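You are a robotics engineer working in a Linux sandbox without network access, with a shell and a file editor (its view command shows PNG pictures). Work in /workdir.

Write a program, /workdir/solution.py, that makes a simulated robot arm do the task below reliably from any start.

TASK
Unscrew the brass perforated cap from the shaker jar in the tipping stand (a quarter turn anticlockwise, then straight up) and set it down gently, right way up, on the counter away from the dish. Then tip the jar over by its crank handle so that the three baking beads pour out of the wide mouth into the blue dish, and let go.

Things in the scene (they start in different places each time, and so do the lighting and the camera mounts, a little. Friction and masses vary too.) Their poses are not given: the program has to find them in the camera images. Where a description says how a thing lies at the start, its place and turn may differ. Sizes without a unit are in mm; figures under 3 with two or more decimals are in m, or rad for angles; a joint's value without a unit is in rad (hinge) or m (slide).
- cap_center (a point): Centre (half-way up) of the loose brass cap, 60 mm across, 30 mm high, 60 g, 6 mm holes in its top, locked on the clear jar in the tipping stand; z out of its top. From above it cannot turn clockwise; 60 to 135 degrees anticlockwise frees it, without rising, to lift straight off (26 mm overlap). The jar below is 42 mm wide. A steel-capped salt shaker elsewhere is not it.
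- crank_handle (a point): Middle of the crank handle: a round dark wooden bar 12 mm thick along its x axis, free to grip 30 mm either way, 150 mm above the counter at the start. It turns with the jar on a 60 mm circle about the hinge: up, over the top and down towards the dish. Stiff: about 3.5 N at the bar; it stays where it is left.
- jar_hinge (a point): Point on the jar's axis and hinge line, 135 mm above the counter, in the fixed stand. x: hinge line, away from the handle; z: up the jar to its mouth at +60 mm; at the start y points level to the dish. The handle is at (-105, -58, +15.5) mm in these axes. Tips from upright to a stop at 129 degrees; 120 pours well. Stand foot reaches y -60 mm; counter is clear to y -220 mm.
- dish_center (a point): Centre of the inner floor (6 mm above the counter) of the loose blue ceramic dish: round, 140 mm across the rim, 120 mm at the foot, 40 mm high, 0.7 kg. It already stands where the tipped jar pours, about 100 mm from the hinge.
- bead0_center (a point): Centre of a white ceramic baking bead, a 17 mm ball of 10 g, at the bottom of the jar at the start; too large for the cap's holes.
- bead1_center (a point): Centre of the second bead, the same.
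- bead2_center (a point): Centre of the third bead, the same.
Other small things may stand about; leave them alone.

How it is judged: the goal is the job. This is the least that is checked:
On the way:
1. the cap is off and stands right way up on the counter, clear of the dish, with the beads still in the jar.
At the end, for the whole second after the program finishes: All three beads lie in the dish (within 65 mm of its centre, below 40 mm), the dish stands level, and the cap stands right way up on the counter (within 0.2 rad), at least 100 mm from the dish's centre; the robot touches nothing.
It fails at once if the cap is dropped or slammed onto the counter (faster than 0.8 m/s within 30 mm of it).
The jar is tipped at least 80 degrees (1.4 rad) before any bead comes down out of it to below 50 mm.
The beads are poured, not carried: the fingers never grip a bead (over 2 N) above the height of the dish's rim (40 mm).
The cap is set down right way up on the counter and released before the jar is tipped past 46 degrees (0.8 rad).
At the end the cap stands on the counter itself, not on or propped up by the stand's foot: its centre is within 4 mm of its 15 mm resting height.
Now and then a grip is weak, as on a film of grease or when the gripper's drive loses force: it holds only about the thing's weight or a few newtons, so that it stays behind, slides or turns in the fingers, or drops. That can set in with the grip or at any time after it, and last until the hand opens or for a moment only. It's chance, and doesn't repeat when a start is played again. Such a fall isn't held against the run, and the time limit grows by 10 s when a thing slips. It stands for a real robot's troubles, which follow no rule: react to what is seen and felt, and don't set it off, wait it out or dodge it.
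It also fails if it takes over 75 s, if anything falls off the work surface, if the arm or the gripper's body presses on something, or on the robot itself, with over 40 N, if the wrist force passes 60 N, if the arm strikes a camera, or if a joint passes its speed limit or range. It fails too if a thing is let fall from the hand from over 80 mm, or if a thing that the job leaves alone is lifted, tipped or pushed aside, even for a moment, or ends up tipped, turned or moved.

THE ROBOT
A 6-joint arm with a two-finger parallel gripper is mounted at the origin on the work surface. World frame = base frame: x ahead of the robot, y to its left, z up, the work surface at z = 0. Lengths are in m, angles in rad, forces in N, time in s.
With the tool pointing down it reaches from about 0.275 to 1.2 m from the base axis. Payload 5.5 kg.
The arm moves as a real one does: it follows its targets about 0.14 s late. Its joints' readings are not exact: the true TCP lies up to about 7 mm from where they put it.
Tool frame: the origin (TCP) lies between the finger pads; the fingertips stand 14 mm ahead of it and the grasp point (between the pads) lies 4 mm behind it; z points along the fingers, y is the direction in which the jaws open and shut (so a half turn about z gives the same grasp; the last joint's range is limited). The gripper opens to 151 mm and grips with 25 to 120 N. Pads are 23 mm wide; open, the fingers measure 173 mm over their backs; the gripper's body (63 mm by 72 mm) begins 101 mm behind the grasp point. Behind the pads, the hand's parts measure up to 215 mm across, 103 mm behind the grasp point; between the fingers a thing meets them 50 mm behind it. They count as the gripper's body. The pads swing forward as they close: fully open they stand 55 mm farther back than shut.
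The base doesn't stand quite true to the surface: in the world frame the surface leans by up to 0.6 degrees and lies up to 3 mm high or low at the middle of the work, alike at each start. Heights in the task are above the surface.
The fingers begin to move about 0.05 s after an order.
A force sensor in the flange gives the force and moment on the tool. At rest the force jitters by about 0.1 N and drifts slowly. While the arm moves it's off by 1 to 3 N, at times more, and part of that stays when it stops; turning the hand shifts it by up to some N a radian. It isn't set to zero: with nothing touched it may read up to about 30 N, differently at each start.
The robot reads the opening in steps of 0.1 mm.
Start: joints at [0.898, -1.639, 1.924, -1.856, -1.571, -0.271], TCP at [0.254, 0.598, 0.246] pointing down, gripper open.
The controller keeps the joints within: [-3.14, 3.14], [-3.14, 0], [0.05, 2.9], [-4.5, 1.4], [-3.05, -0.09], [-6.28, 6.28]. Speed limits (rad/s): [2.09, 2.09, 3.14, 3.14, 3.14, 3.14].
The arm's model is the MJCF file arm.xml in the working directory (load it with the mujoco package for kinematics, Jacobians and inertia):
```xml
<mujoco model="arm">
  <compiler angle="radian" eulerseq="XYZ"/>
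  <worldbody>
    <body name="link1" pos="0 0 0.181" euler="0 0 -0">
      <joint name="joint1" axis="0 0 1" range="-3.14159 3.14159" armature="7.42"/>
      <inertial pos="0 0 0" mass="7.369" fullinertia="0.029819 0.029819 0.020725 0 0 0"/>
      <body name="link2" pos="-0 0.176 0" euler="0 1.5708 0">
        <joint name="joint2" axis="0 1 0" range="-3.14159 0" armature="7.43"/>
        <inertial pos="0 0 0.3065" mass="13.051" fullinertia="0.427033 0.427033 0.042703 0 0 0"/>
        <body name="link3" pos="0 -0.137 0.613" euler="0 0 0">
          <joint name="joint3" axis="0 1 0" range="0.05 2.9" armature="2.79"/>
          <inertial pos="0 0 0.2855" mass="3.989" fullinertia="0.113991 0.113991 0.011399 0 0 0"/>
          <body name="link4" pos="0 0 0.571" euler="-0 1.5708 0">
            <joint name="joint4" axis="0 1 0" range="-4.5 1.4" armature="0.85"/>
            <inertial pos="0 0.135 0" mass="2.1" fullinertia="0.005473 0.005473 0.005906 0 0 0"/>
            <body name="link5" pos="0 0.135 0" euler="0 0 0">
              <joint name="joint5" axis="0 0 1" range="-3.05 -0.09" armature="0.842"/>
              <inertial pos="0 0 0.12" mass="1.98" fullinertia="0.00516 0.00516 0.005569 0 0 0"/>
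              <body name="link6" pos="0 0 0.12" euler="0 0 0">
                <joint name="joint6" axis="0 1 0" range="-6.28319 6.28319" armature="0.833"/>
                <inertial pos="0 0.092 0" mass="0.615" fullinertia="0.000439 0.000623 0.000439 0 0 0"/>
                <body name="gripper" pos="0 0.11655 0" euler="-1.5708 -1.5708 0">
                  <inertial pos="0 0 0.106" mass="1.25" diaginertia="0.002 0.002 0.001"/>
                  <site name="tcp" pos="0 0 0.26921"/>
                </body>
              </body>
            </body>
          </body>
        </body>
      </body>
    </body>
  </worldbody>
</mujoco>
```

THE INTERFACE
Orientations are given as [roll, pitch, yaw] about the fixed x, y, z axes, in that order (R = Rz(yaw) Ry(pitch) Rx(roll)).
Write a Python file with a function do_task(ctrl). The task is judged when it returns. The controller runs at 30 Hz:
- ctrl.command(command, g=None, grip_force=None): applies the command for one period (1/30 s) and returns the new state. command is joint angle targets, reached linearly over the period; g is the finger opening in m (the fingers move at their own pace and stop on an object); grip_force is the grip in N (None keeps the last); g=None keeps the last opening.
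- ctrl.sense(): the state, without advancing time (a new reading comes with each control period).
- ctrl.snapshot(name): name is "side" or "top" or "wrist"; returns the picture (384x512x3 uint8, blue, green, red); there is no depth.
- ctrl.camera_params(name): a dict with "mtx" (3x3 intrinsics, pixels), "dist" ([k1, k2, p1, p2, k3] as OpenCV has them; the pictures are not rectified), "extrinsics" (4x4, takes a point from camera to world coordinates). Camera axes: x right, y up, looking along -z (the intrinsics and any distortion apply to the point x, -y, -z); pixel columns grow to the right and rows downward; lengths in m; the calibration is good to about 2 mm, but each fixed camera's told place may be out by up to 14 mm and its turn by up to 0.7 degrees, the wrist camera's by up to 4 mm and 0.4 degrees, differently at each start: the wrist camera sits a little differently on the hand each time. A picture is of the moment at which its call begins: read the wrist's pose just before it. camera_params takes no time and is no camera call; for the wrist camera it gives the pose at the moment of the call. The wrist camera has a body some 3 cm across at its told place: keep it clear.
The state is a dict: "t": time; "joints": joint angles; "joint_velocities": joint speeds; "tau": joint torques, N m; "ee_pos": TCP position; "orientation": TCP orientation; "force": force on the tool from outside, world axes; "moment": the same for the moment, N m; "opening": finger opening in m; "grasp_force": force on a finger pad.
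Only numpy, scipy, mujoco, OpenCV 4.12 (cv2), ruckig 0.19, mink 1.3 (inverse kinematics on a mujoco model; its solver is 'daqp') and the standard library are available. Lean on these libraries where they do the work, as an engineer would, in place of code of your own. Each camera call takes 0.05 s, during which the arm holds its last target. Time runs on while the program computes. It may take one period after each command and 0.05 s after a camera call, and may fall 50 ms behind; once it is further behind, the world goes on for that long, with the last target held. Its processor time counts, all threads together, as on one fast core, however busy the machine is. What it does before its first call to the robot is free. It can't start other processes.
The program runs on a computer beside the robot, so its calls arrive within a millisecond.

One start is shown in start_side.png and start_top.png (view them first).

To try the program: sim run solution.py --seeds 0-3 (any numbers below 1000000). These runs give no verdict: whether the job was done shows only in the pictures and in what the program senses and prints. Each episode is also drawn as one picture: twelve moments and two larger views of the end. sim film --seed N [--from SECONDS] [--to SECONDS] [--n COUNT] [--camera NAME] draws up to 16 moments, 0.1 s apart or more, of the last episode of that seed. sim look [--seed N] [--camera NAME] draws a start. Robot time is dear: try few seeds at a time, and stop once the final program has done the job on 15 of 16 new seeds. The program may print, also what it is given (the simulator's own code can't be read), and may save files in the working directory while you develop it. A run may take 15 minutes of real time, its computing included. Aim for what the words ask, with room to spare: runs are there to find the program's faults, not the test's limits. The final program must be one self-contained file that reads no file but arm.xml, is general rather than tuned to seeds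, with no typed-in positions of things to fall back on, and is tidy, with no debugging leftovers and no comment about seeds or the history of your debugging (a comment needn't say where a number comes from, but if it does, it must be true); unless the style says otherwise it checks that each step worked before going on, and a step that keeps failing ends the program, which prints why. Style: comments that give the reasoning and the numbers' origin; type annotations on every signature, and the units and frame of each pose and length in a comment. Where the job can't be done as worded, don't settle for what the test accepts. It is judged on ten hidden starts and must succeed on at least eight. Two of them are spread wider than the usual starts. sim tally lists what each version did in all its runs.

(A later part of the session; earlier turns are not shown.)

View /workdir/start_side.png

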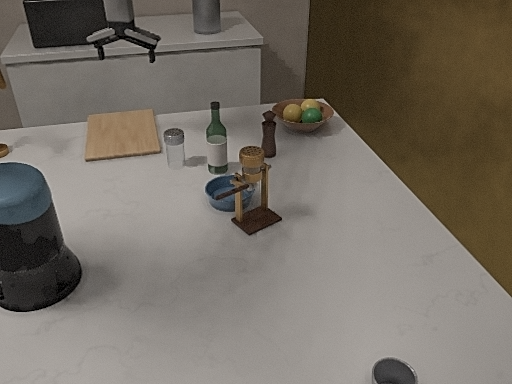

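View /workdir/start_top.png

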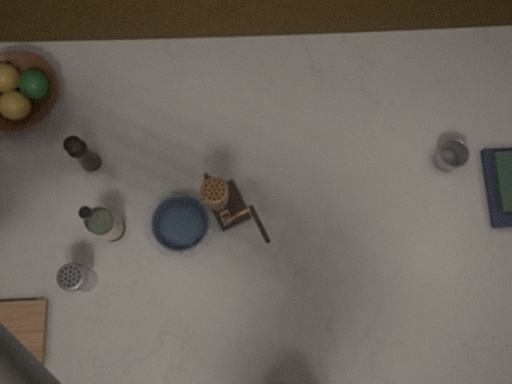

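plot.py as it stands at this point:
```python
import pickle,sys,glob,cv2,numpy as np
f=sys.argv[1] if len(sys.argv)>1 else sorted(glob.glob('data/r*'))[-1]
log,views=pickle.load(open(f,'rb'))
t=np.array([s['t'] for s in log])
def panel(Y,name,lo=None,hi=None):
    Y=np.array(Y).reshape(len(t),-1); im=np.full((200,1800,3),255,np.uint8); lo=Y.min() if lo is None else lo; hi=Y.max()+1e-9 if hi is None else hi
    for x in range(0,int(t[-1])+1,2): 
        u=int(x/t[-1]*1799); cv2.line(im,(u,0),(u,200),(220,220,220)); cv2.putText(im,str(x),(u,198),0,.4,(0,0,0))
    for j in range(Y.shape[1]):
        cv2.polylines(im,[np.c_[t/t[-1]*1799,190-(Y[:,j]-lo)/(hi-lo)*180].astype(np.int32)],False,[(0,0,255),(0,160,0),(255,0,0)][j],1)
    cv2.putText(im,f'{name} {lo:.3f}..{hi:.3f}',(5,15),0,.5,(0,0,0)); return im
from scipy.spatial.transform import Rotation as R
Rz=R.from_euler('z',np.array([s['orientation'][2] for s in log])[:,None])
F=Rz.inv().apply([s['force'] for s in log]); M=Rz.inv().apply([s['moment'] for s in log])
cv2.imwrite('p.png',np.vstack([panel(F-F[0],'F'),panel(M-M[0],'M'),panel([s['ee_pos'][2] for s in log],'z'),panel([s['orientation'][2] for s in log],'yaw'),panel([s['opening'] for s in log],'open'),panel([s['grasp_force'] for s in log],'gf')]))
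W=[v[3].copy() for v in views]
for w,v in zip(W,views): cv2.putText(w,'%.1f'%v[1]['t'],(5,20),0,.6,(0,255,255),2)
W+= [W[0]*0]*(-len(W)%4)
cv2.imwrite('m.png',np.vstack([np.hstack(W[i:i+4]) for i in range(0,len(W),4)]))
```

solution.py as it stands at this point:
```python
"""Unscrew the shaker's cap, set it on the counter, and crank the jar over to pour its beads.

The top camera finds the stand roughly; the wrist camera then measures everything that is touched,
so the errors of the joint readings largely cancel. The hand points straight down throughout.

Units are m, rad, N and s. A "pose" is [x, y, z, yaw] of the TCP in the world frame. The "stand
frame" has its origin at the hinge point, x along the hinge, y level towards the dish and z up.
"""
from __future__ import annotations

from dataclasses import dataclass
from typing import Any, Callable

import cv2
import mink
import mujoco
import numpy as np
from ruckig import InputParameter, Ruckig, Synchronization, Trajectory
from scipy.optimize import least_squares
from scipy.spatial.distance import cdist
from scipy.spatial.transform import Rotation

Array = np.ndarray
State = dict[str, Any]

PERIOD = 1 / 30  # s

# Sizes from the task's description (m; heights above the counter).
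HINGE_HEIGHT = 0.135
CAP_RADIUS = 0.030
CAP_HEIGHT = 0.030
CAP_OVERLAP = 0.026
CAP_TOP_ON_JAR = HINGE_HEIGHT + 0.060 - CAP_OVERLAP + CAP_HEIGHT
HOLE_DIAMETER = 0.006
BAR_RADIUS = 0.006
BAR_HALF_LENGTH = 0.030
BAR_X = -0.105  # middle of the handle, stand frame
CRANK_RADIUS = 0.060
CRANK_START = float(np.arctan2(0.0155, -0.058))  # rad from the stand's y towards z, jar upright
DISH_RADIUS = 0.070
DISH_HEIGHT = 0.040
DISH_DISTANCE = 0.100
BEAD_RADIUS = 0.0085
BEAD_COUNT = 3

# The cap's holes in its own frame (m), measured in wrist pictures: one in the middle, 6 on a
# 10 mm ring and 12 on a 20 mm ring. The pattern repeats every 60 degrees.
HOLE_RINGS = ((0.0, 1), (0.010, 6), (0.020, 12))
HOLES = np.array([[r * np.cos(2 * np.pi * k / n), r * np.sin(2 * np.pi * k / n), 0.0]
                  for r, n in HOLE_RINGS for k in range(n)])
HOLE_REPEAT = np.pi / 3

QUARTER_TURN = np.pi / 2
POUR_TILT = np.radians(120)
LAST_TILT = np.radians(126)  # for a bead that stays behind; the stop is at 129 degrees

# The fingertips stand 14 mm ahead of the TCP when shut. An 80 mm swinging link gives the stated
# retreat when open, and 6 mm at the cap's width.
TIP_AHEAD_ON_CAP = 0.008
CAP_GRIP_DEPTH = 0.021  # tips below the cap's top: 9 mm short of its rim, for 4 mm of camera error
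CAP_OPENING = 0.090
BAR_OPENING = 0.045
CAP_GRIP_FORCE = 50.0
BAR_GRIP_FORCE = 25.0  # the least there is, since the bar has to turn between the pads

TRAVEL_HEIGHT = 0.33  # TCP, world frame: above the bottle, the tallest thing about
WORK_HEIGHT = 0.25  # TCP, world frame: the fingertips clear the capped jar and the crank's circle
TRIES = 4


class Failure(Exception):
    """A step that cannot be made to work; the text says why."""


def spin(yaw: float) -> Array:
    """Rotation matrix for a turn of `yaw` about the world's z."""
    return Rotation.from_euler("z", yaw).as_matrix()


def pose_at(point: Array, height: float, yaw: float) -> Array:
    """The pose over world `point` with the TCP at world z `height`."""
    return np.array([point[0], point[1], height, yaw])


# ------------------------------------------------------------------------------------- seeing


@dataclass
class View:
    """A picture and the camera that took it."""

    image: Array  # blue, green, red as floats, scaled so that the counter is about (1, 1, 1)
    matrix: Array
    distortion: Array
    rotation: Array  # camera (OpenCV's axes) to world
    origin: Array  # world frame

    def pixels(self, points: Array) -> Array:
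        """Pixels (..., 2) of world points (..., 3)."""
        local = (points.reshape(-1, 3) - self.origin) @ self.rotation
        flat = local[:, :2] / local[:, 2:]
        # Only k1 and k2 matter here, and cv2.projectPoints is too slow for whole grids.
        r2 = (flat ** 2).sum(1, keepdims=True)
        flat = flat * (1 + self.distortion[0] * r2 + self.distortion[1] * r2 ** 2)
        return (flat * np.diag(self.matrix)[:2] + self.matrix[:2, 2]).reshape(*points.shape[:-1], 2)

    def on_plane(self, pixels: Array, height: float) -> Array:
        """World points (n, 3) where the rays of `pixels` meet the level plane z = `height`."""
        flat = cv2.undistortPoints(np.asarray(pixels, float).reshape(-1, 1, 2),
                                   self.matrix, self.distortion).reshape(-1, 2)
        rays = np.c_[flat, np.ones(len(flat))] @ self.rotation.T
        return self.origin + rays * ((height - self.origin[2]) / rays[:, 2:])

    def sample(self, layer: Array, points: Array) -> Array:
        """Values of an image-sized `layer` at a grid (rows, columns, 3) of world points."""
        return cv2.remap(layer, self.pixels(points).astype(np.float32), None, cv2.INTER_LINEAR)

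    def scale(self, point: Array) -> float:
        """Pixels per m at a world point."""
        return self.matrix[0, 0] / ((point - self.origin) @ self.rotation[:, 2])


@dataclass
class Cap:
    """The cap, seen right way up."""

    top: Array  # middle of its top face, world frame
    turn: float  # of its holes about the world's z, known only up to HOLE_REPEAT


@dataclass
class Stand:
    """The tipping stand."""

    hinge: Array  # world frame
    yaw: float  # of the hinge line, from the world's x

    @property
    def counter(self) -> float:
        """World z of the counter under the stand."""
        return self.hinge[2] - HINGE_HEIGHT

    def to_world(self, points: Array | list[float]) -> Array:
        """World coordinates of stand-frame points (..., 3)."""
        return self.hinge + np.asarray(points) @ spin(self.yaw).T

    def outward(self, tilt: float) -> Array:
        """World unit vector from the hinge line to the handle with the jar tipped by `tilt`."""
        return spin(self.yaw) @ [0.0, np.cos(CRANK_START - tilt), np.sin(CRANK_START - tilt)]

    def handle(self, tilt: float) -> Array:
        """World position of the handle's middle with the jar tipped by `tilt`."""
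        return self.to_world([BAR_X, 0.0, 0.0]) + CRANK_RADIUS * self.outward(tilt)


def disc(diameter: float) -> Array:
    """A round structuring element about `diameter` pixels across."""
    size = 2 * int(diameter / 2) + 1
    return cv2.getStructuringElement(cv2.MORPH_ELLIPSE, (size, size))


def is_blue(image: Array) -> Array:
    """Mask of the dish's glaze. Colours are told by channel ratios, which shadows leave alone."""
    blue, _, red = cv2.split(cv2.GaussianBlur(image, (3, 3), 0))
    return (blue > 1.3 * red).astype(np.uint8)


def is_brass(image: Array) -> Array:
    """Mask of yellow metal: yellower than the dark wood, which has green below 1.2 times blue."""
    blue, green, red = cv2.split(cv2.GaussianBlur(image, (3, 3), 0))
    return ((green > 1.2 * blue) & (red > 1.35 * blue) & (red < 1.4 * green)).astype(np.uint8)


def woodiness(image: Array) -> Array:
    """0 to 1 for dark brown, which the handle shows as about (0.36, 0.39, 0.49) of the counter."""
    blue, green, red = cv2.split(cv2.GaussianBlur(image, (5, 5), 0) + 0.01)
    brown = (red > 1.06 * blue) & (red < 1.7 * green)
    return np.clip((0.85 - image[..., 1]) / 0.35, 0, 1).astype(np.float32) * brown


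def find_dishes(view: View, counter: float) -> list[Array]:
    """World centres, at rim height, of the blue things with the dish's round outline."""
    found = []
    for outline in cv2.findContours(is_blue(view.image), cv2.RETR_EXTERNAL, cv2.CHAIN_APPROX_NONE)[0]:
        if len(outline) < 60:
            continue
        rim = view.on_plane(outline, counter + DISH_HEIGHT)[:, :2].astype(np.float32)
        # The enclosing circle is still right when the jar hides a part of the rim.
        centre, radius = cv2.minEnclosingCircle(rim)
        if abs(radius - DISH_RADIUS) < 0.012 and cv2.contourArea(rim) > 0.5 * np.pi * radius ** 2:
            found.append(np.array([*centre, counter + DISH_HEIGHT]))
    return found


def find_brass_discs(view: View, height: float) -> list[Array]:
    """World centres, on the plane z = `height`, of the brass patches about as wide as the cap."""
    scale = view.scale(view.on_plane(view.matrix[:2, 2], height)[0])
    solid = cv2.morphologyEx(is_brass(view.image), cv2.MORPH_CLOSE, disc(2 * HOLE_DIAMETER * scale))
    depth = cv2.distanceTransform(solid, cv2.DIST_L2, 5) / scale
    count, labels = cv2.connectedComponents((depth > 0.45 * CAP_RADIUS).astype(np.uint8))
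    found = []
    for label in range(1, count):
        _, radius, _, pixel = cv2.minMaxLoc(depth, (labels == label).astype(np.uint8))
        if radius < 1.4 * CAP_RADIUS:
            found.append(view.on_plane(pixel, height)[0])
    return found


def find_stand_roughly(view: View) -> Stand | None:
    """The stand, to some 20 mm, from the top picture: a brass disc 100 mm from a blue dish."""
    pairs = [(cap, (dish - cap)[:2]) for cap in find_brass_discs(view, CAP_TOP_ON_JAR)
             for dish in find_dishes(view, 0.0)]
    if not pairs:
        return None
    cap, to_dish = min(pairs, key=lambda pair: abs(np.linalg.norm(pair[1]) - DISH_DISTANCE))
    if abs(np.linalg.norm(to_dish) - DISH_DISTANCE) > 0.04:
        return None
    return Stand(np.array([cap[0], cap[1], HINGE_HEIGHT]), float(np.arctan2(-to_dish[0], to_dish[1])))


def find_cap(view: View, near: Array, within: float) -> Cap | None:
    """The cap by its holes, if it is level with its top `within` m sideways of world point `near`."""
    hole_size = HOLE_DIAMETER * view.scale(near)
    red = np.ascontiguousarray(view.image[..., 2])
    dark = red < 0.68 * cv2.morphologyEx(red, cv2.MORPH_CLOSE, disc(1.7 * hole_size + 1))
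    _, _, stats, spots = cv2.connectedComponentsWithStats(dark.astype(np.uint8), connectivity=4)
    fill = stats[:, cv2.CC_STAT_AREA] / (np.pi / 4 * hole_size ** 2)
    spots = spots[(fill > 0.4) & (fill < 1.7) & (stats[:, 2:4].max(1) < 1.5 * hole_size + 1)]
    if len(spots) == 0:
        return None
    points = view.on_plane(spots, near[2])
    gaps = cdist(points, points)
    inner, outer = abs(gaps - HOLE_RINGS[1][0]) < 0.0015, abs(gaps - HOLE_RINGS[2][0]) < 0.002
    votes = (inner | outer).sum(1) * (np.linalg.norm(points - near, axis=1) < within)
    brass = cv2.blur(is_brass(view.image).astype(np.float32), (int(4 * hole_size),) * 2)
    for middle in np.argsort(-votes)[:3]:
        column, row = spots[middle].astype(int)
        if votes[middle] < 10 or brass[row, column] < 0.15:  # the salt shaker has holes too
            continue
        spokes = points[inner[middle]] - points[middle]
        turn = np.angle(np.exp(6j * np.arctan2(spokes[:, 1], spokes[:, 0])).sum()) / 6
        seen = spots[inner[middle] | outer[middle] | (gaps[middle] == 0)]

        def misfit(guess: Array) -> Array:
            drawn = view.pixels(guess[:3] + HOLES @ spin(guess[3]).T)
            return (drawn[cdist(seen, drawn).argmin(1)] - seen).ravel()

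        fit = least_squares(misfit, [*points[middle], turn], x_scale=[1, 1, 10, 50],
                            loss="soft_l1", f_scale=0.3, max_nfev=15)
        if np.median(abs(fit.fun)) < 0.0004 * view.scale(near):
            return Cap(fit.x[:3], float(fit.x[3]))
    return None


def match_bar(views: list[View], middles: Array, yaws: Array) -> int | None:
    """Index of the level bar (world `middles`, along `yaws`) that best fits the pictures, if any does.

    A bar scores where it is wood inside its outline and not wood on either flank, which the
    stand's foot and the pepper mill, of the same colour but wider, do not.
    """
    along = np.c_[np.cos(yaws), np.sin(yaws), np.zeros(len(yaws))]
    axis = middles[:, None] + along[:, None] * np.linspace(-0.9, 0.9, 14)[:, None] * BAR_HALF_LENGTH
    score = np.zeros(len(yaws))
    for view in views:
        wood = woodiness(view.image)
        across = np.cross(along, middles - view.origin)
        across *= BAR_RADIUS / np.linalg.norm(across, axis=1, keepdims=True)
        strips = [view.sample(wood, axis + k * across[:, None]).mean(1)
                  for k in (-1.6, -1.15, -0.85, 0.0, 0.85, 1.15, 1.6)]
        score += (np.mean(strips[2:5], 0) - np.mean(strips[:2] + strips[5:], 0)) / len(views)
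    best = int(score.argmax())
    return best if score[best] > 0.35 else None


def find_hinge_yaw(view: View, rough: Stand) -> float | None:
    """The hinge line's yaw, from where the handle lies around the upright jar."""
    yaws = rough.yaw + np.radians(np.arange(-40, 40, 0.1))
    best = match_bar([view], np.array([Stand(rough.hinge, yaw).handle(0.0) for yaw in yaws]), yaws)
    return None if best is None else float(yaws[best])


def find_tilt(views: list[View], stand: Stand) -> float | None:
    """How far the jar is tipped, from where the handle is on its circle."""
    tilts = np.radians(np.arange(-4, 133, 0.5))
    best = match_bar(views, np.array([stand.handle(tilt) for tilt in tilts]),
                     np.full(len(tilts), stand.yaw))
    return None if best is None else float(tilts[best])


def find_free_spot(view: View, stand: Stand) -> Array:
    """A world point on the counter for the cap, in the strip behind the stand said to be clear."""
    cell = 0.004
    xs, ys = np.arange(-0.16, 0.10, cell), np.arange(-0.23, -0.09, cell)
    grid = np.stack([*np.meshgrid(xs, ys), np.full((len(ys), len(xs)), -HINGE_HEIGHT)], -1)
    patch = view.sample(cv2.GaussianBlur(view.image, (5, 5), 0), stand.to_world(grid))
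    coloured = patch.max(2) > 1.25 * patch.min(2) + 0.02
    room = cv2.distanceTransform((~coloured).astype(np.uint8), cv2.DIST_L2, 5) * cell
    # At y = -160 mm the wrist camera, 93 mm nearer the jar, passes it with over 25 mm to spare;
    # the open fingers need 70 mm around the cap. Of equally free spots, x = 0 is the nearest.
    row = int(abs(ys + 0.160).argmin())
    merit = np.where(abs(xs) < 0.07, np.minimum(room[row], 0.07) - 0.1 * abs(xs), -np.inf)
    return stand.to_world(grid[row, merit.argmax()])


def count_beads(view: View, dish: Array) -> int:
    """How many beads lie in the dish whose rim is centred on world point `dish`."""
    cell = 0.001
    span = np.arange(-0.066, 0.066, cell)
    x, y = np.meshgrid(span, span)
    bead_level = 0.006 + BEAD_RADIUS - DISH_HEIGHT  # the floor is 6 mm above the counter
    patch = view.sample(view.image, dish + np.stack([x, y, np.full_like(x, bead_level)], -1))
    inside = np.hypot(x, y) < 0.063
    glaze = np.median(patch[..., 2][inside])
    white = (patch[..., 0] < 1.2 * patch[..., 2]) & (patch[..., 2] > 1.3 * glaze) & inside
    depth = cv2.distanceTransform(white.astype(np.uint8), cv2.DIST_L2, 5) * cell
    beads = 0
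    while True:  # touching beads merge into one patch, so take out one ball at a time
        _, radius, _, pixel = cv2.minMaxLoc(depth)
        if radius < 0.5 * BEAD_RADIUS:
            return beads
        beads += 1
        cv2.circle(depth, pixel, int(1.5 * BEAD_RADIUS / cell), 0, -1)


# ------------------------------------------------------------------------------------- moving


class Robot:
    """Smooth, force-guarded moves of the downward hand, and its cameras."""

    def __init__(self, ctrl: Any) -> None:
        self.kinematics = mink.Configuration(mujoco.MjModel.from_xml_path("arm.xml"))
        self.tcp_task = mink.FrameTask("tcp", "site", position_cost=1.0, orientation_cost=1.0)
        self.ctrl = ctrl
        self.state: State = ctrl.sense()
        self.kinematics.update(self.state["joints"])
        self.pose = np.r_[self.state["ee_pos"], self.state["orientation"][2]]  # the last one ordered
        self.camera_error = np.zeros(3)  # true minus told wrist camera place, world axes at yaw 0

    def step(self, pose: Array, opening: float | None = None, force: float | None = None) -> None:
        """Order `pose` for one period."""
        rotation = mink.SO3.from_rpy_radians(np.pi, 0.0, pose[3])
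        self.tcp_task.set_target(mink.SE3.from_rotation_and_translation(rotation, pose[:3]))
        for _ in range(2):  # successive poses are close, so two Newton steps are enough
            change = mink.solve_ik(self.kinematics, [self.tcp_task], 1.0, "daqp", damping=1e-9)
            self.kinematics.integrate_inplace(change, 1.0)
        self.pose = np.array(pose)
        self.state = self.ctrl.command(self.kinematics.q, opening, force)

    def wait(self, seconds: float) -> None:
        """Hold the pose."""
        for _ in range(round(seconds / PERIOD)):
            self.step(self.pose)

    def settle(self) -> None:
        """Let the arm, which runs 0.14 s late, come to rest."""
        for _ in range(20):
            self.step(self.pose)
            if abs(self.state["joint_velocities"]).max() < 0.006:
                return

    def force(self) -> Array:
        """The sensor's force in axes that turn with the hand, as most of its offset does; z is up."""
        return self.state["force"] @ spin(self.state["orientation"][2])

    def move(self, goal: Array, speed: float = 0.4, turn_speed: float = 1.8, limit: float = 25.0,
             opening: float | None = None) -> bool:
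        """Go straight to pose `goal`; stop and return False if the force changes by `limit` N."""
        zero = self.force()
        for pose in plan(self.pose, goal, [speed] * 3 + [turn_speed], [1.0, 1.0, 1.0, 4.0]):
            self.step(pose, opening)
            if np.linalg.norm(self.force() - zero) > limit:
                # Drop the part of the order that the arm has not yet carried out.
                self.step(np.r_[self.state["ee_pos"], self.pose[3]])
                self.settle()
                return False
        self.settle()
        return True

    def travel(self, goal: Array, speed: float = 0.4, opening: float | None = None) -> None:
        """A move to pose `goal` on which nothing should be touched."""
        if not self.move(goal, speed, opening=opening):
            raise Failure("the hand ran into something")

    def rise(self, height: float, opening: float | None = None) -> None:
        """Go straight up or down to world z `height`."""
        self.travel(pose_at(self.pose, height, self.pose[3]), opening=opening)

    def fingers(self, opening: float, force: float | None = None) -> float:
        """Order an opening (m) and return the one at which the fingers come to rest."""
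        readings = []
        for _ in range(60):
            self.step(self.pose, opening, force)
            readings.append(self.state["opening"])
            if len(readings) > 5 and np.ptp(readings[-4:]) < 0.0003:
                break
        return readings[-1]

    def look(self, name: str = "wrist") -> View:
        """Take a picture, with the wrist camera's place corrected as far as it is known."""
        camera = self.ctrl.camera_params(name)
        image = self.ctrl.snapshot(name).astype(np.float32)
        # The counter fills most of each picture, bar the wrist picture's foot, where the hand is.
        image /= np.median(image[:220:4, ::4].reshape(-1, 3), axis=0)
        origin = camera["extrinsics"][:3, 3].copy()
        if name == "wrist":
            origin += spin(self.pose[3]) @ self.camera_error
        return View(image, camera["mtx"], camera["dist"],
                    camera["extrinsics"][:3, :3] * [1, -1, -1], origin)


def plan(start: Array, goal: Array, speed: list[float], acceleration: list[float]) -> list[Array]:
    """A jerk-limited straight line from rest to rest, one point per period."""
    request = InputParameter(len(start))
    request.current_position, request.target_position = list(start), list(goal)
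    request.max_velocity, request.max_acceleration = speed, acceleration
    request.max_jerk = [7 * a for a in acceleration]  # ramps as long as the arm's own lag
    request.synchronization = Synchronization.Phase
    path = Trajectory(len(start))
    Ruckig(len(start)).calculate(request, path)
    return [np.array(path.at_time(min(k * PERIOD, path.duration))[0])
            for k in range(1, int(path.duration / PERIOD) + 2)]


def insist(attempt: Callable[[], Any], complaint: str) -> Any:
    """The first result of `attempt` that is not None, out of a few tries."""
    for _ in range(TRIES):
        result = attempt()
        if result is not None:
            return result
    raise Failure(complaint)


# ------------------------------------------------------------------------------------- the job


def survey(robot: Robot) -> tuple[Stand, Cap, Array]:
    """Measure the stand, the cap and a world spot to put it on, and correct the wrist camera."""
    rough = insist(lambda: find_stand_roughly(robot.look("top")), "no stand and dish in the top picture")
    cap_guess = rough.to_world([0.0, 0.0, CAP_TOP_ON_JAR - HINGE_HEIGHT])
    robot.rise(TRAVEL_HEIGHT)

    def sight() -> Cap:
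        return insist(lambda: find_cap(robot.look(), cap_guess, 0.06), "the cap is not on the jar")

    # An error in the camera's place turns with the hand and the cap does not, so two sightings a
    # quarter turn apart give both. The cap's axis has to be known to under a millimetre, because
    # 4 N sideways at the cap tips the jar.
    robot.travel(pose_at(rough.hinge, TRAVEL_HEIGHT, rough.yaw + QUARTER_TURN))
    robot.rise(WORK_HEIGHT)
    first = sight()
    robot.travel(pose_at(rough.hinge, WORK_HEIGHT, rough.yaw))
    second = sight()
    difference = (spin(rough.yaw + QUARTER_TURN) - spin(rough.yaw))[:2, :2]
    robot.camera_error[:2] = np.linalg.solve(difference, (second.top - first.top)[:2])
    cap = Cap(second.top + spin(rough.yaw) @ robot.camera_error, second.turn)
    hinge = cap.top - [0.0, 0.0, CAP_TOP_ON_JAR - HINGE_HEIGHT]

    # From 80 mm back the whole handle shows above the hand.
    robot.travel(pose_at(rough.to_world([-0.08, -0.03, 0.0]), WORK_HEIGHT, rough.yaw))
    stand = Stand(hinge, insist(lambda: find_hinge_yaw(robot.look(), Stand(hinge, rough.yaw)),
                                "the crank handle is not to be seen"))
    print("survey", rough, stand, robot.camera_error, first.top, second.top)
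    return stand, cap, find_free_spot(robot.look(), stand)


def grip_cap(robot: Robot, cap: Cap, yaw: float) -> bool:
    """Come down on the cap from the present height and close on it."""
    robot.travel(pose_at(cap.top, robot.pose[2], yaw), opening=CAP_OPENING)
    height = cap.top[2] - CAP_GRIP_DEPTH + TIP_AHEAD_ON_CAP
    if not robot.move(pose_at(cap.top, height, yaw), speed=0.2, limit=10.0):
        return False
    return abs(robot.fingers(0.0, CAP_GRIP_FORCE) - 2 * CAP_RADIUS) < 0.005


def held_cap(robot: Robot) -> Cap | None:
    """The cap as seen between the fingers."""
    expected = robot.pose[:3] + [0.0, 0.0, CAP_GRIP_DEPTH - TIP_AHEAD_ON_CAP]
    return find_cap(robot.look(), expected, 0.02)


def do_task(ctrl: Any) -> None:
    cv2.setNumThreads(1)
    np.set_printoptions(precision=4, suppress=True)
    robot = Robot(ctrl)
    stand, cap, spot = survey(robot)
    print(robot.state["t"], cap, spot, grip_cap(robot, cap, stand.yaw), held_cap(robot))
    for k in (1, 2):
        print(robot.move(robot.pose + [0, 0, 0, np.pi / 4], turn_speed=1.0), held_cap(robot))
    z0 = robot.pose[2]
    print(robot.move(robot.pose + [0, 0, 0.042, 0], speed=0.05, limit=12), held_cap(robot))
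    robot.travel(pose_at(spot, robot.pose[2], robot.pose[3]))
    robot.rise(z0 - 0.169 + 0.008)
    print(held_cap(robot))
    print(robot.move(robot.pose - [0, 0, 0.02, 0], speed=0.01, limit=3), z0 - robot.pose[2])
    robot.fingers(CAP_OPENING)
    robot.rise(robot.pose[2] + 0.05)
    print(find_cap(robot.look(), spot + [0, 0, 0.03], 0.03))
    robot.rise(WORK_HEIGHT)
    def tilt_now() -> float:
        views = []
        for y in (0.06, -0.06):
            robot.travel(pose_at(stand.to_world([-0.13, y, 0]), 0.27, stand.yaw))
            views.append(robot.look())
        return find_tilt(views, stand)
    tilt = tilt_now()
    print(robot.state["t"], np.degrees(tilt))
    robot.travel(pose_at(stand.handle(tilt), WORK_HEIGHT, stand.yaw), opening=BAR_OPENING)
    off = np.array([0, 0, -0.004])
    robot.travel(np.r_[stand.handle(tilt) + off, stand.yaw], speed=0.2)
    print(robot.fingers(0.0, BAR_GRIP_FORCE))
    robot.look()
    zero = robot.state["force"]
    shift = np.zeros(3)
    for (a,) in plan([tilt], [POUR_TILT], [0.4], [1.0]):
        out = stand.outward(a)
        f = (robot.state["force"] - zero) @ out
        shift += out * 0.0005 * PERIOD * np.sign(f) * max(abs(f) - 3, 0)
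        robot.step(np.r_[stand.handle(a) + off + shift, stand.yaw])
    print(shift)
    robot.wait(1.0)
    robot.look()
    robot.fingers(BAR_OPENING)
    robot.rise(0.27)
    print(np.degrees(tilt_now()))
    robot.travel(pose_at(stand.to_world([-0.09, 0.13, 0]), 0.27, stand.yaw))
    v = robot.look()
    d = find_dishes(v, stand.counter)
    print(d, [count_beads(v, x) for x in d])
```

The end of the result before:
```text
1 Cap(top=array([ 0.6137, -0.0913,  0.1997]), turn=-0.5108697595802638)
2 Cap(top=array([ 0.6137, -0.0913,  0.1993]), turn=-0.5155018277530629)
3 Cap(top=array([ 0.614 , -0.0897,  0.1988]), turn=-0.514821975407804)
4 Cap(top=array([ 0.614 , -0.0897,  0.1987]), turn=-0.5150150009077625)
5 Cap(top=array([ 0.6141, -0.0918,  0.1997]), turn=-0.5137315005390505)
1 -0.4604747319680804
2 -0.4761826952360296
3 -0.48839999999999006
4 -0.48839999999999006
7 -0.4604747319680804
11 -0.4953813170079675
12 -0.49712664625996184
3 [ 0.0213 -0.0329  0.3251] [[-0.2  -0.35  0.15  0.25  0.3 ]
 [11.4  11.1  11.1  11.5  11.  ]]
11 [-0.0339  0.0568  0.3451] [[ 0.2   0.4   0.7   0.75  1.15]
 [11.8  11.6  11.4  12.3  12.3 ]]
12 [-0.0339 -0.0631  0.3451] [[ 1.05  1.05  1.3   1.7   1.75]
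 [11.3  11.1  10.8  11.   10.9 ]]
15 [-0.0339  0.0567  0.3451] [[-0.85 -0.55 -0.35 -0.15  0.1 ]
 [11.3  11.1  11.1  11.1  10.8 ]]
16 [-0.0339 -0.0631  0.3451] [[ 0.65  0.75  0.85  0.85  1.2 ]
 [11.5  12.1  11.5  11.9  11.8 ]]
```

```bash
cd /workdir; python - <<'E'
s=open('solution.py').read()
s=s[:s.index("# ------------------------------------------------------------------------------------- the job")]
s=s.replace('''        self.camera_error = np.zeros(3)  # true minus told wrist camera place, world axes at yaw 0
''','''        # True minus told wrist camera: its place (world axes with the hand at yaw 0) and its yaw.
        self.camera_shift = np.zeros(3)
        self.camera_twist = 0.0
''')
s=s.replace('''        origin = camera["extrinsics"][:3, 3].copy()
        if name == "wrist":
            origin += spin(self.pose[3]) @ self.camera_error
        return View(image, camera["mtx"], camera["dist"],
                    camera["extrinsics"][:3, :3] * [1, -1, -1], origin)
''','''        rotation, origin = camera["extrinsics"][:3, :3] * [1, -1, -1], camera["extrinsics"][:3, 3]
        if name == "wrist":
            rotation = spin(self.camera_twist) @ rotation
            origin = origin + spin(self.pose[3]) @ self.camera_shift
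        return View(image, camera["mtx"], camera["dist"], rotation, origin)
''')
s=s.replace("with the wrist camera's place corrected","with the wrist camera's pose corrected")
s=s.replace('''    def look(self''','''    def grip(self, width: float, force: float) -> bool:
        """Close on a thing `width` m wide with `force` N; True if it is held."""
        # Fingers that arrive at full speed strike with some 20 N, so creep the last few mm.
        self.fingers(width + 0.006, force)
        for opening in np.arange(width + 0.006, width - 0.004, -0.001):
            self.step(self.pose, opening)
        self.fingers(0.0)
        return self.holds(width)

    def holds(self, width: float) -> bool:
        """Whether the fingers are stopped by a thing `width` m wide; the pads give 2 mm."""
        return abs(self.state["opening"] - (width - 0.001)) < 0.005

    def look(self''')
s+='''# ------------------------------------------------------------------------------------- the job


def survey(robot: Robot) -> tuple[Stand, Cap, Array]:
    """Measure the stand, the cap and a world spot to put it on, and correct the wrist camera."""
    rough = insist(lambda: find_stand_roughly(robot.look("top")), "no stand and dish in the top picture")
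    top_above_hinge = np.array([0.0, 0.0, CAP_TOP_ON_JAR - HINGE_HEIGHT])
    poses = [pose_at(rough.hinge, WORK_HEIGHT, rough.yaw + QUARTER_TURN),
             pose_at(rough.hinge, WORK_HEIGHT, rough.yaw),
             # From 80 mm back the whole handle shows above the hand.
             pose_at(rough.to_world([-0.08, -0.02, 0.0]), WORK_HEIGHT, rough.yaw)]
    robot.rise(TRAVEL_HEIGHT)
    robot.travel(pose_at(poses[0], TRAVEL_HEIGHT, poses[0][3]))

    # The cap's axis is wanted to under a millimetre, since 4 N sideways at the cap tips the jar.
    # An error in the camera's place turns with the hand, and one in its yaw grows with the
    # sighting's sideways reach, so three sightings tell both from the cap's own place:
    #     seen = true - spin(hand's yaw) * shift - twist * (z cross reach).
    rows, seen = [], []
    for pose in poses:
        robot.travel(pose)
        cap = insist(lambda: find_cap(robot.look(), rough.hinge + top_above_hinge, 0.06),
                     "the cap is not to be seen on the jar")
        reach = cap.top - robot.ctrl.camera_params("wrist")["extrinsics"][:3, 3]
        rows.append(np.c_[np.eye(2), -spin(pose[3])[:2, :2], [reach[1], -reach[0]]])
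        seen.append(cap.top)
    x, y, *robot.camera_shift[:2], robot.camera_twist = np.linalg.lstsq(
        np.vstack(rows), np.array(seen)[:, :2].ravel())[0]
    cap = Cap(np.array([x, y, np.mean(seen, axis=0)[2]]), cap.turn + robot.camera_twist)

    hinge = cap.top - top_above_hinge
    stand = Stand(hinge, insist(lambda: find_hinge_yaw(robot.look(), Stand(hinge, rough.yaw)),
                                "the crank handle is not to be seen"))
    print("DBG", rough, stand, robot.camera_shift, robot.camera_twist)
    return stand, cap, find_free_spot(robot.look(), stand)


def grip_cap(robot: Robot, cap: Cap, yaw: float) -> bool:
    """Come down on the cap from the present height, with the hand at `yaw`, and close on it."""
    robot.travel(pose_at(cap.top, robot.pose[2], yaw), opening=CAP_OPENING)
    landed = robot.move(pose_at(cap.top, cap.top[2] - CAP_ABOVE_TCP, yaw), speed=0.2, limit=10.0)
    return landed and robot.grip(2 * CAP_RADIUS, CAP_GRIP_FORCE)


def held_cap(robot: Robot) -> Cap | None:
    """The cap as seen between the fingers."""
    return find_cap(robot.look(), robot.pose[:3] + [0.0, 0.0, CAP_ABOVE_TCP], 0.02)


def turn_between(before: Cap, after: Cap) -> float:
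    """The cap's anticlockwise turn between two sightings, taken to be from -7 to 53 degrees."""
    slack = np.radians(7)
    return (after.turn - before.turn + slack) % HOLE_REPEAT - slack


def take_cap_off(robot: Robot, stand: Stand, cap: Cap) -> None:
    """Give the cap its quarter turn and lift it clear of the jar, gripping afresh if it slips."""
    turned = 0.0  # by the cap itself, as its holes show
    for _ in range(TRIES):
        firm = grip_cap(robot, cap, stand.yaw + turned)
        while firm and turned < QUARTER_TURN - TURN_TOLERANCE:
            # At most 45 degrees at a time, or a slip could hide in the pattern's repeat.
            angle = min(QUARTER_TURN - turned, QUARTER_TURN / 2)
            unhindered = robot.move(robot.pose + [0.0, 0.0, 0.0, angle], turn_speed=1.2)
            now = held_cap(robot)
            if now is None:
                firm = False
                break
            followed = turn_between(cap, now)
            cap, turned = now, turned + followed
            firm = unhindered and followed > angle - TURN_TOLERANCE
            print("DBG", robot.state["t"], np.degrees(turned), robot.state["grasp_force"])
        # A cap that is still locked shows as a pull. The lift clears the jar's mouth even if the
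        # cap has slid to the very fingertips.
        lift = CAP_OVERLAP + CAP_GRIP_DEPTH + 0.003
        if (firm and robot.move(robot.pose + [0.0, 0.0, lift, 0.0], speed=0.08, limit=15.0)
                and robot.holds(2 * CAP_RADIUS)):
            return
        print("The cap did not follow the hand; gripping it again.")
        robot.fingers(CAP_OPENING)
        robot.rise(WORK_HEIGHT)
        now = insist(lambda: find_cap(robot.look(), cap.top, 0.03), "the cap is no longer level on the jar")
        cap, turned = now, turned + turn_between(cap, now)
    raise Failure("the cap will not come off")


def set_cap_down(robot: Robot, spot: Array) -> None:
    """Carry the held cap to world point `spot` on the counter, lower it until it touches, let go."""
    print("DBG", robot.state["t"], held_cap(robot), robot.pose)
    robot.travel(pose_at(spot, robot.pose[2], robot.pose[3]))
    resting = spot[2] + CAP_HEIGHT - CAP_ABOVE_TCP
    robot.rise(resting + CAP_GRIP_DEPTH + 0.005)
    cap = held_cap(robot)
    print("DBG", robot.state["t"], cap, robot.pose)
    if cap is not None:
        robot.rise(robot.pose[2] - (cap.top[2] - CAP_HEIGHT - spot[2]) + 0.005)
    if robot.holds(2 * CAP_RADIUS):
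        print("DBG", robot.move(pose_at(spot, resting - 0.006, robot.pose[3]), speed=0.005, limit=2.5), robot.pose[2] - resting)
    robot.fingers(CAP_OPENING)
    robot.rise(robot.pose[2] + 0.05)
    cap = find_cap(robot.look(), spot + [0.0, 0.0, CAP_HEIGHT], 0.03)
    print("DBG", robot.state["t"], cap, spot)
    robot.rise(WORK_HEIGHT)
    if cap is None:
        robot.look("side"); robot.look()
        raise Failure("lost the cap")


def measure_tilt(robot: Robot, stand: Stand) -> float:
    """The jar's tilt, from two pictures of the handle taken 120 mm apart to give its height too."""
    def attempt() -> float | None:
        views = []
        for side in (0.06, -0.06):
            robot.travel(pose_at(stand.to_world([-0.13, side, 0.0]), VIEW_HEIGHT, stand.yaw),
                         opening=BAR_OPENING)
            views.append(robot.look())
        return find_tilt(views, stand)

    return insist(attempt, "the crank handle is not to be seen")


def crank(robot: Robot, stand: Stand, tilt: float, goal: float) -> bool:
    """Grip the handle with the jar at `tilt`, lead it round to `goal` and let go; False if lost."""
    # The hand stays upright, so the bar rolls down the pad that pushes it by its radius per
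    # radian, 12 mm in all. It starts deep in the fingers, and the hand rises to make up for that.
    def pose_for(angle: float) -> Array:
        depth = BAR_GRIP_DEPTH - BAR_ROLL * (angle - tilt)
        return np.r_[stand.handle(angle) + [0.0, 0.0, TIP_AHEAD_ON_BAR - depth], stand.yaw]

    robot.travel(pose_at(pose_for(tilt), robot.pose[2], stand.yaw), opening=BAR_OPENING)
    zero = robot.force()
    held = (robot.move(pose_for(tilt), speed=0.2, limit=10.0)
            and robot.grip(2 * BAR_RADIUS, BAR_GRIP_FORCE))

    # The beads start to roll at 90 degrees. The slower the jar tips from there, the slower they
    # leave it and the farther they land from the dish's far wall.
    brink = max(tilt, np.radians(82))
    angles = np.ravel(plan([tilt], [brink], [0.45], [1.5]) + plan([brink], [goal], [0.18], [1.5]))
    give = np.zeros(3)  # world frame
    for angle in angles:
        load = spin(stand.yaw) @ (robot.force() - zero)
        held = held and robot.holds(2 * BAR_RADIUS) and np.linalg.norm(load) < 35.0
        if not held:
            break
        # A force along the crank's arm does no work: yield to it, beyond the sensor's 2 N of error.
        along_arm = load @ stand.outward(angle)
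        give += stand.outward(angle) * (along_arm - np.clip(along_arm, -2.0, 2.0)) * CRANK_GIVE * PERIOD
        robot.step(pose_for(angle) + [*give, 0.0])
    print("DBG", robot.state["t"], held, np.degrees(angle), give @ spin(stand.yaw))
    robot.settle()
    robot.fingers(BAR_OPENING)
    robot.rise(VIEW_HEIGHT)
    return held


def beads_in_dish(robot: Robot, stand: Stand) -> int:
    """Count the beads in the dish from above it, past the tipped jar's mouth."""
    robot.travel(pose_at(stand.to_world([-0.08, DISH_DISTANCE + 0.02, 0.0]), VIEW_HEIGHT, stand.yaw))

    def attempt() -> int | None:
        view = robot.look()
        return max((count_beads(view, dish) for dish in find_dishes(view, stand.counter)), default=None)

    return insist(attempt, "the dish is not to be seen")


def pour(robot: Robot, stand: Stand) -> None:
    """Tip the jar until the beads are seen in the dish."""
    tilt = measure_tilt(robot, stand)
    print("DBG tilt", np.degrees(tilt))
    if tilt < TILT_TOLERANCE:  # within the pictures' error of where it was: the jar has not moved
        tilt = 0.0
    goal = POUR_TILT
    for _ in range(TRIES):
        if not crank(robot, stand, tilt, goal):
            print("The handle slipped from the fingers; gripping it again.")
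        tilt = measure_tilt(robot, stand)
        print("DBG tilt", np.degrees(tilt))
        if tilt < goal - TILT_TOLERANCE:
            continue
        beads = beads_in_dish(robot, stand)
        if beads >= BEAD_COUNT:
            print(f"The jar is tipped to {np.degrees(tilt):.0f} degrees and the beads are in the dish.")
            return
        if goal == LAST_TILT:
            raise Failure(f"the jar is fully tipped but only {beads} beads are seen in the dish")
        goal = LAST_TILT
    raise Failure("the jar will not tip far enough")


def do_task(ctrl: Any) -> None:
    """Do the job, or stop and print why it cannot be done."""
    cv2.setNumThreads(1)  # all threads' time is charged, so more of them gain nothing
    np.set_printoptions(precision=4, suppress=True)  # DBG
    robot = Robot(ctrl)
    try:
        stand, cap, spot = survey(robot)
        take_cap_off(robot, stand, cap)
        set_cap_down(robot, spot)
        pour(robot, stand)
    except Failure as failure:
        print(f"Stopped: {failure}.")
'''
s=s.replace('''CAP_OPENING = 0.090''','''CAP_ABOVE_TCP = CAP_GRIP_DEPTH - TIP_AHEAD_ON_CAP  # of its top, when held
BAR_GRIP_DEPTH = 0.025  # tips below the bar's axis at first; the pads are 36 mm long
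BAR_ROLL = 0.005  # m/rad: the bar's radius less the 1 mm that it sinks into a pad
CRANK_GIVE = 0.0005  # m/s per N
CAP_OPENING = 0.090''')
s=s.replace("TIP_AHEAD_ON_CAP = 0.008","TIP_AHEAD_ON_BAR = 0.014\nTIP_AHEAD_ON_CAP = 0.008")
s=s.replace("TRIES = 4","VIEW_HEIGHT = 0.28\nTRIES = 4\nTURN_TOLERANCE = np.radians(6)\nTILT_TOLERANCE = np.radians(6)")
open('solution.py','w').write(s)
E
cat solution.py wrap.txt > dev.py; sim run dev.py --seeds 1-6; python plot.py
```

View /workdir/p.png

```text
seed 1: ran (40.5 s)
  peaks (forces smoothed over 0.04 s; joint_speed as a share of its limit): {'wrist_N': 11.65, 'joint_speed': 0.6}
  printed:
    DBG Stand(hinge=array([0.6006, 0.0356, 0.135 ]), yaw=0.44640262263356606) Stand(hinge=array([0.6162, 0.0194, 0.134 ]), yaw=0.4813092076734631) [ 0.0028 -0.0053  0.    ] -0.01794996095724533
    DBG 11.4333 44.788232674806665 51.90276725945296
    DBG 12.9167 89.7449048991347 52.02656620123889
    DBG 14.0333 Cap(top=array([0.6164, 0.0198, 0.248 ]), turn=-0.00140902492227588) [0.6162 0.0194 0.235  2.0521]
    DBG 16.55 Cap(top=array([ 0.6912, -0.1237,  0.0551]), turn=-0.0007733554266463735) [ 0.6912 -0.1242  0.042   2.0521]
    DBG False 0.0014506212139117937
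    DBG 19.5667 Cap(top=array([ 0.6918, -0.1247,  0.0287]), turn=0.0075253584335678) [ 0.6912 -0.1242 -0.001 ]
    DBG tilt 2.0
    DBG 34.45 True 120.00000000000001 [0.     0.0006 0.0008]
    DBG tilt 119.99999999999999
    The jar is tipped to 120 degrees and the beads are in the dish.
    data/r1799221814_859.pkl
seed 2: ran (40.97 s)
  peaks (forces smoothed over 0.04 s; joint_speed as a share of its limit): {'wrist_N': 8.8, 'joint_speed': 0.71}
  printed:
    DBG Stand(hinge=array([ 0.6224, -0.0829,  0.135 ]), yaw=-0.42836628932809406) Stand(hinge=array([ 0.613 , -0.0847,  0.1334]), yaw=-0.33237318046839465) [ 0.004  -0.0009  0.    ] -0.014490288905194758
    DBG 11.8333 44.92545853374758 52.102933237329125
    DBG 13.3167 89.96421032510209 52.26006483659148
    DBG 14.4667 Cap(top=array([ 0.6128, -0.0846,  0.2471]), turn=0.16967318975529708) [ 0.613  -0.0847  0.2344  1.2384]
    DBG 17.05 Cap(top=array([ 0.5599, -0.2376,  0.0544]), turn=0.16984366005220794) [ 0.5602 -0.2379  0.0414  1.2384]
    DBG False 0.0022710010552324383
    DBG 19.9 Cap(top=array([ 0.5601, -0.238 ,  0.0301]), turn=0.1733329369061089) [ 0.5602 -0.2379 -0.0016]
    DBG tilt 1.0
    DBG 34.95 True 120.00000000000001 [-0.      0.0004  0.0005]
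    DBG tilt 119.99999999999999
    The jar is tipped to 120 degrees and the beads are in the dish.
    data/r1799221813_123.pkl
seed 3: ran (40.77 s)
  peaks (forces smoothed over 0.04 s; joint_speed as a share of its limit): {'wrist_N': 10.22, 'joint_speed': 0.62}
  printed:
    DBG Stand(hinge=array([ 0.6416, -0.0745,  0.135 ]), yaw=0.28008707092408647) Stand(hinge=array([ 0.6408, -0.0653,  0.1353]), yaw=0.23121785186825447) [ 0.0009 -0.0025  0.    ] -0.01732358375358373
    DBG 11.8667 44.88345581060318 51.93258216488175
    DBG 13.35 89.9294899606804 52.05054569989443
    DBG 14.4667 Cap(top=array([ 0.641 , -0.065 ,  0.2492]), turn=-0.24839333223761081) [ 0.6408 -0.0653  0.2363  1.802 ]
    DBG 16.9833 Cap(top=array([ 0.6779, -0.2225,  0.0565]), turn=-0.2492593638267825) [ 0.6779 -0.223   0.0433  1.802 ]
    DBG False 0.001745058251259455
    DBG 19.8667 Cap(top=array([ 0.6782, -0.2236,  0.0303]), turn=-0.24243262284208938) [ 0.6779 -0.223   0.0003]
    DBG tilt 0.5
    DBG 34.65 True 120.00000000000001 [0.     0.0002 0.0009]
    DBG tilt 119.5
    The jar is tipped to 120 degrees and the beads are in the dish.
    data/r1799221813_3315.pkl
seed 4: ran (40.43 s)
  peaks (forces smoothed over 0.04 s; joint_speed as a share of its limit): {'wrist_N': 10.59, 'joint_speed': 0.75}
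  printed:
    DBG Stand(hinge=array([ 0.5821, -0.0437,  0.135 ]), yaw=-0.6775108821540612) Stand(hinge=array([ 0.5963, -0.0442,  0.1304]), yaw=-0.6094430413262715) [ 0.0009 -0.0026  0.    ] -0.020085071369170194
    DBG 11.6667 44.85607360718241 51.96075567237244
    DBG 13.1167 89.83140934116516 52.10710474550865
    DBG 14.2667 Cap(top=array([ 0.5968, -0.0438,  0.2449]), turn=-0.05530253224473952) [ 0.5963 -0.0442  0.2314  0.9614]
    DBG 16.7833 Cap(top=array([ 0.5039, -0.1766,  0.0519]), turn=-0.05438758659021259) [ 0.5036 -0.177   0.0384  0.9614]
    DBG False 0.002652756820083424
    DBG 19.4667 Cap(top=array([ 0.5038, -0.1772,  0.0275]), turn=-0.049599762384060185) [ 0.5036 -0.177  -0.0046]
    DBG tilt 1.0
    DBG 34.3833 True 120.00000000000001 [-0.      0.0002  0.0003]
    DBG tilt 120.50000000000001
    The jar is tipped to 121 degrees and the beads are in the dish.
    data/r1799221813_8431.pkl
seed 5: ran (40.77 s)
  peaks (forces smoothed over 0.04 s; joint_speed as a share of its limit): {'wrist_N': 9.09, 'joint_speed': 0.72}
  printed:
    DBG Stand(hinge=array([0.5766, 0.1199, 0.135 ]), yaw=0.07531752320466474) Stand(hinge=array([0.5767, 0.1238, 0.1313]), yaw=-0.006712951639059994) [-0.0016 -0.0009  0.    ] -0.014540568789342932
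    DBG 11.3667 44.90536059058488 52.067932767095044
    DBG 12.8833 89.83023638654109 52.23489803960547
    DBG 14.0667 Cap(top=array([0.5767, 0.1237, 0.245 ]), turn=0.5104062458687356) [0.5767 0.1238 0.2323 1.5641]
    DBG 16.6833 Cap(top=array([ 0.5755, -0.0382,  0.0521]), turn=0.5105672726543468) [ 0.5756 -0.0382  0.0393  1.5641]
    DBG False 0.002128285857772687
    DBG 19.6 Cap(top=array([ 0.5759, -0.0388,  0.0269]), turn=0.5170793878955188) [ 0.5756 -0.0382 -0.0037]
    DBG tilt 0.5
    DBG 34.6167 True 120.00000000000001 [-0.      0.0002  0.0006]
    DBG tilt 119.5
    The jar is tipped to 120 degrees and the beads are in the dish.
    data/r1799221842_1491.pkl
seed 6: ran (40.5 s)
  peaks (forces smoothed over 0.04 s; joint_speed as a share of its limit): {'wrist_N': 10.84, 'joint_speed': 0.63}
  printed:
    DBG Stand(hinge=array([0.6943, 0.0557, 0.135 ]), yaw=0.21045618000216781) Stand(hinge=array([0.701 , 0.0582, 0.1354]), yaw=0.3378652153977656) [ 0.0013 -0.0014  0.    ] -0.018206407728755883
    DBG 11.5 44.92187282137236 51.9956463505514
    DBG 12.9833 90.02209766096581 52.120968892704695
    DBG 14.1333 Cap(top=array([0.7011, 0.0586, 0.2495]), turn=-0.08907953892393028) [0.701  0.0582 0.2364 1.9087]
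    DBG 16.65 Cap(top=array([ 0.7547, -0.0941,  0.057 ]), turn=-0.08892490505756022) [ 0.7547 -0.0947  0.0434  1.9087]
    DBG False 0.001744161986767894
    DBG 19.5 Cap(top=array([ 0.7551, -0.0951,  0.0306]), turn=-0.08604291271795392) [ 0.7547 -0.0947  0.0004]
    DBG tilt 1.0
    DBG 34.4167 True 120.00000000000001 [-0.      0.0002  0.0009]
    DBG tilt 119.5
    The jar is tipped to 120 degrees and the beads are in the dish.
    data/r1799221842_3432.pkl
seed 1 drawn, picture: /workdir/pics/film_11_1.png
seed 2 drawn, picture: /workdir/pics/film_11_2.png
seed 3 drawn, picture: /workdir/pics/film_11_3.png
seed 4 drawn, picture: /workdir/pics/film_11_4.png
seed 5 drawn, picture: /workdir/pics/film_11_5.png
seed 6 drawn, picture: /workdir/pics/film_11_6.png
6 run
```

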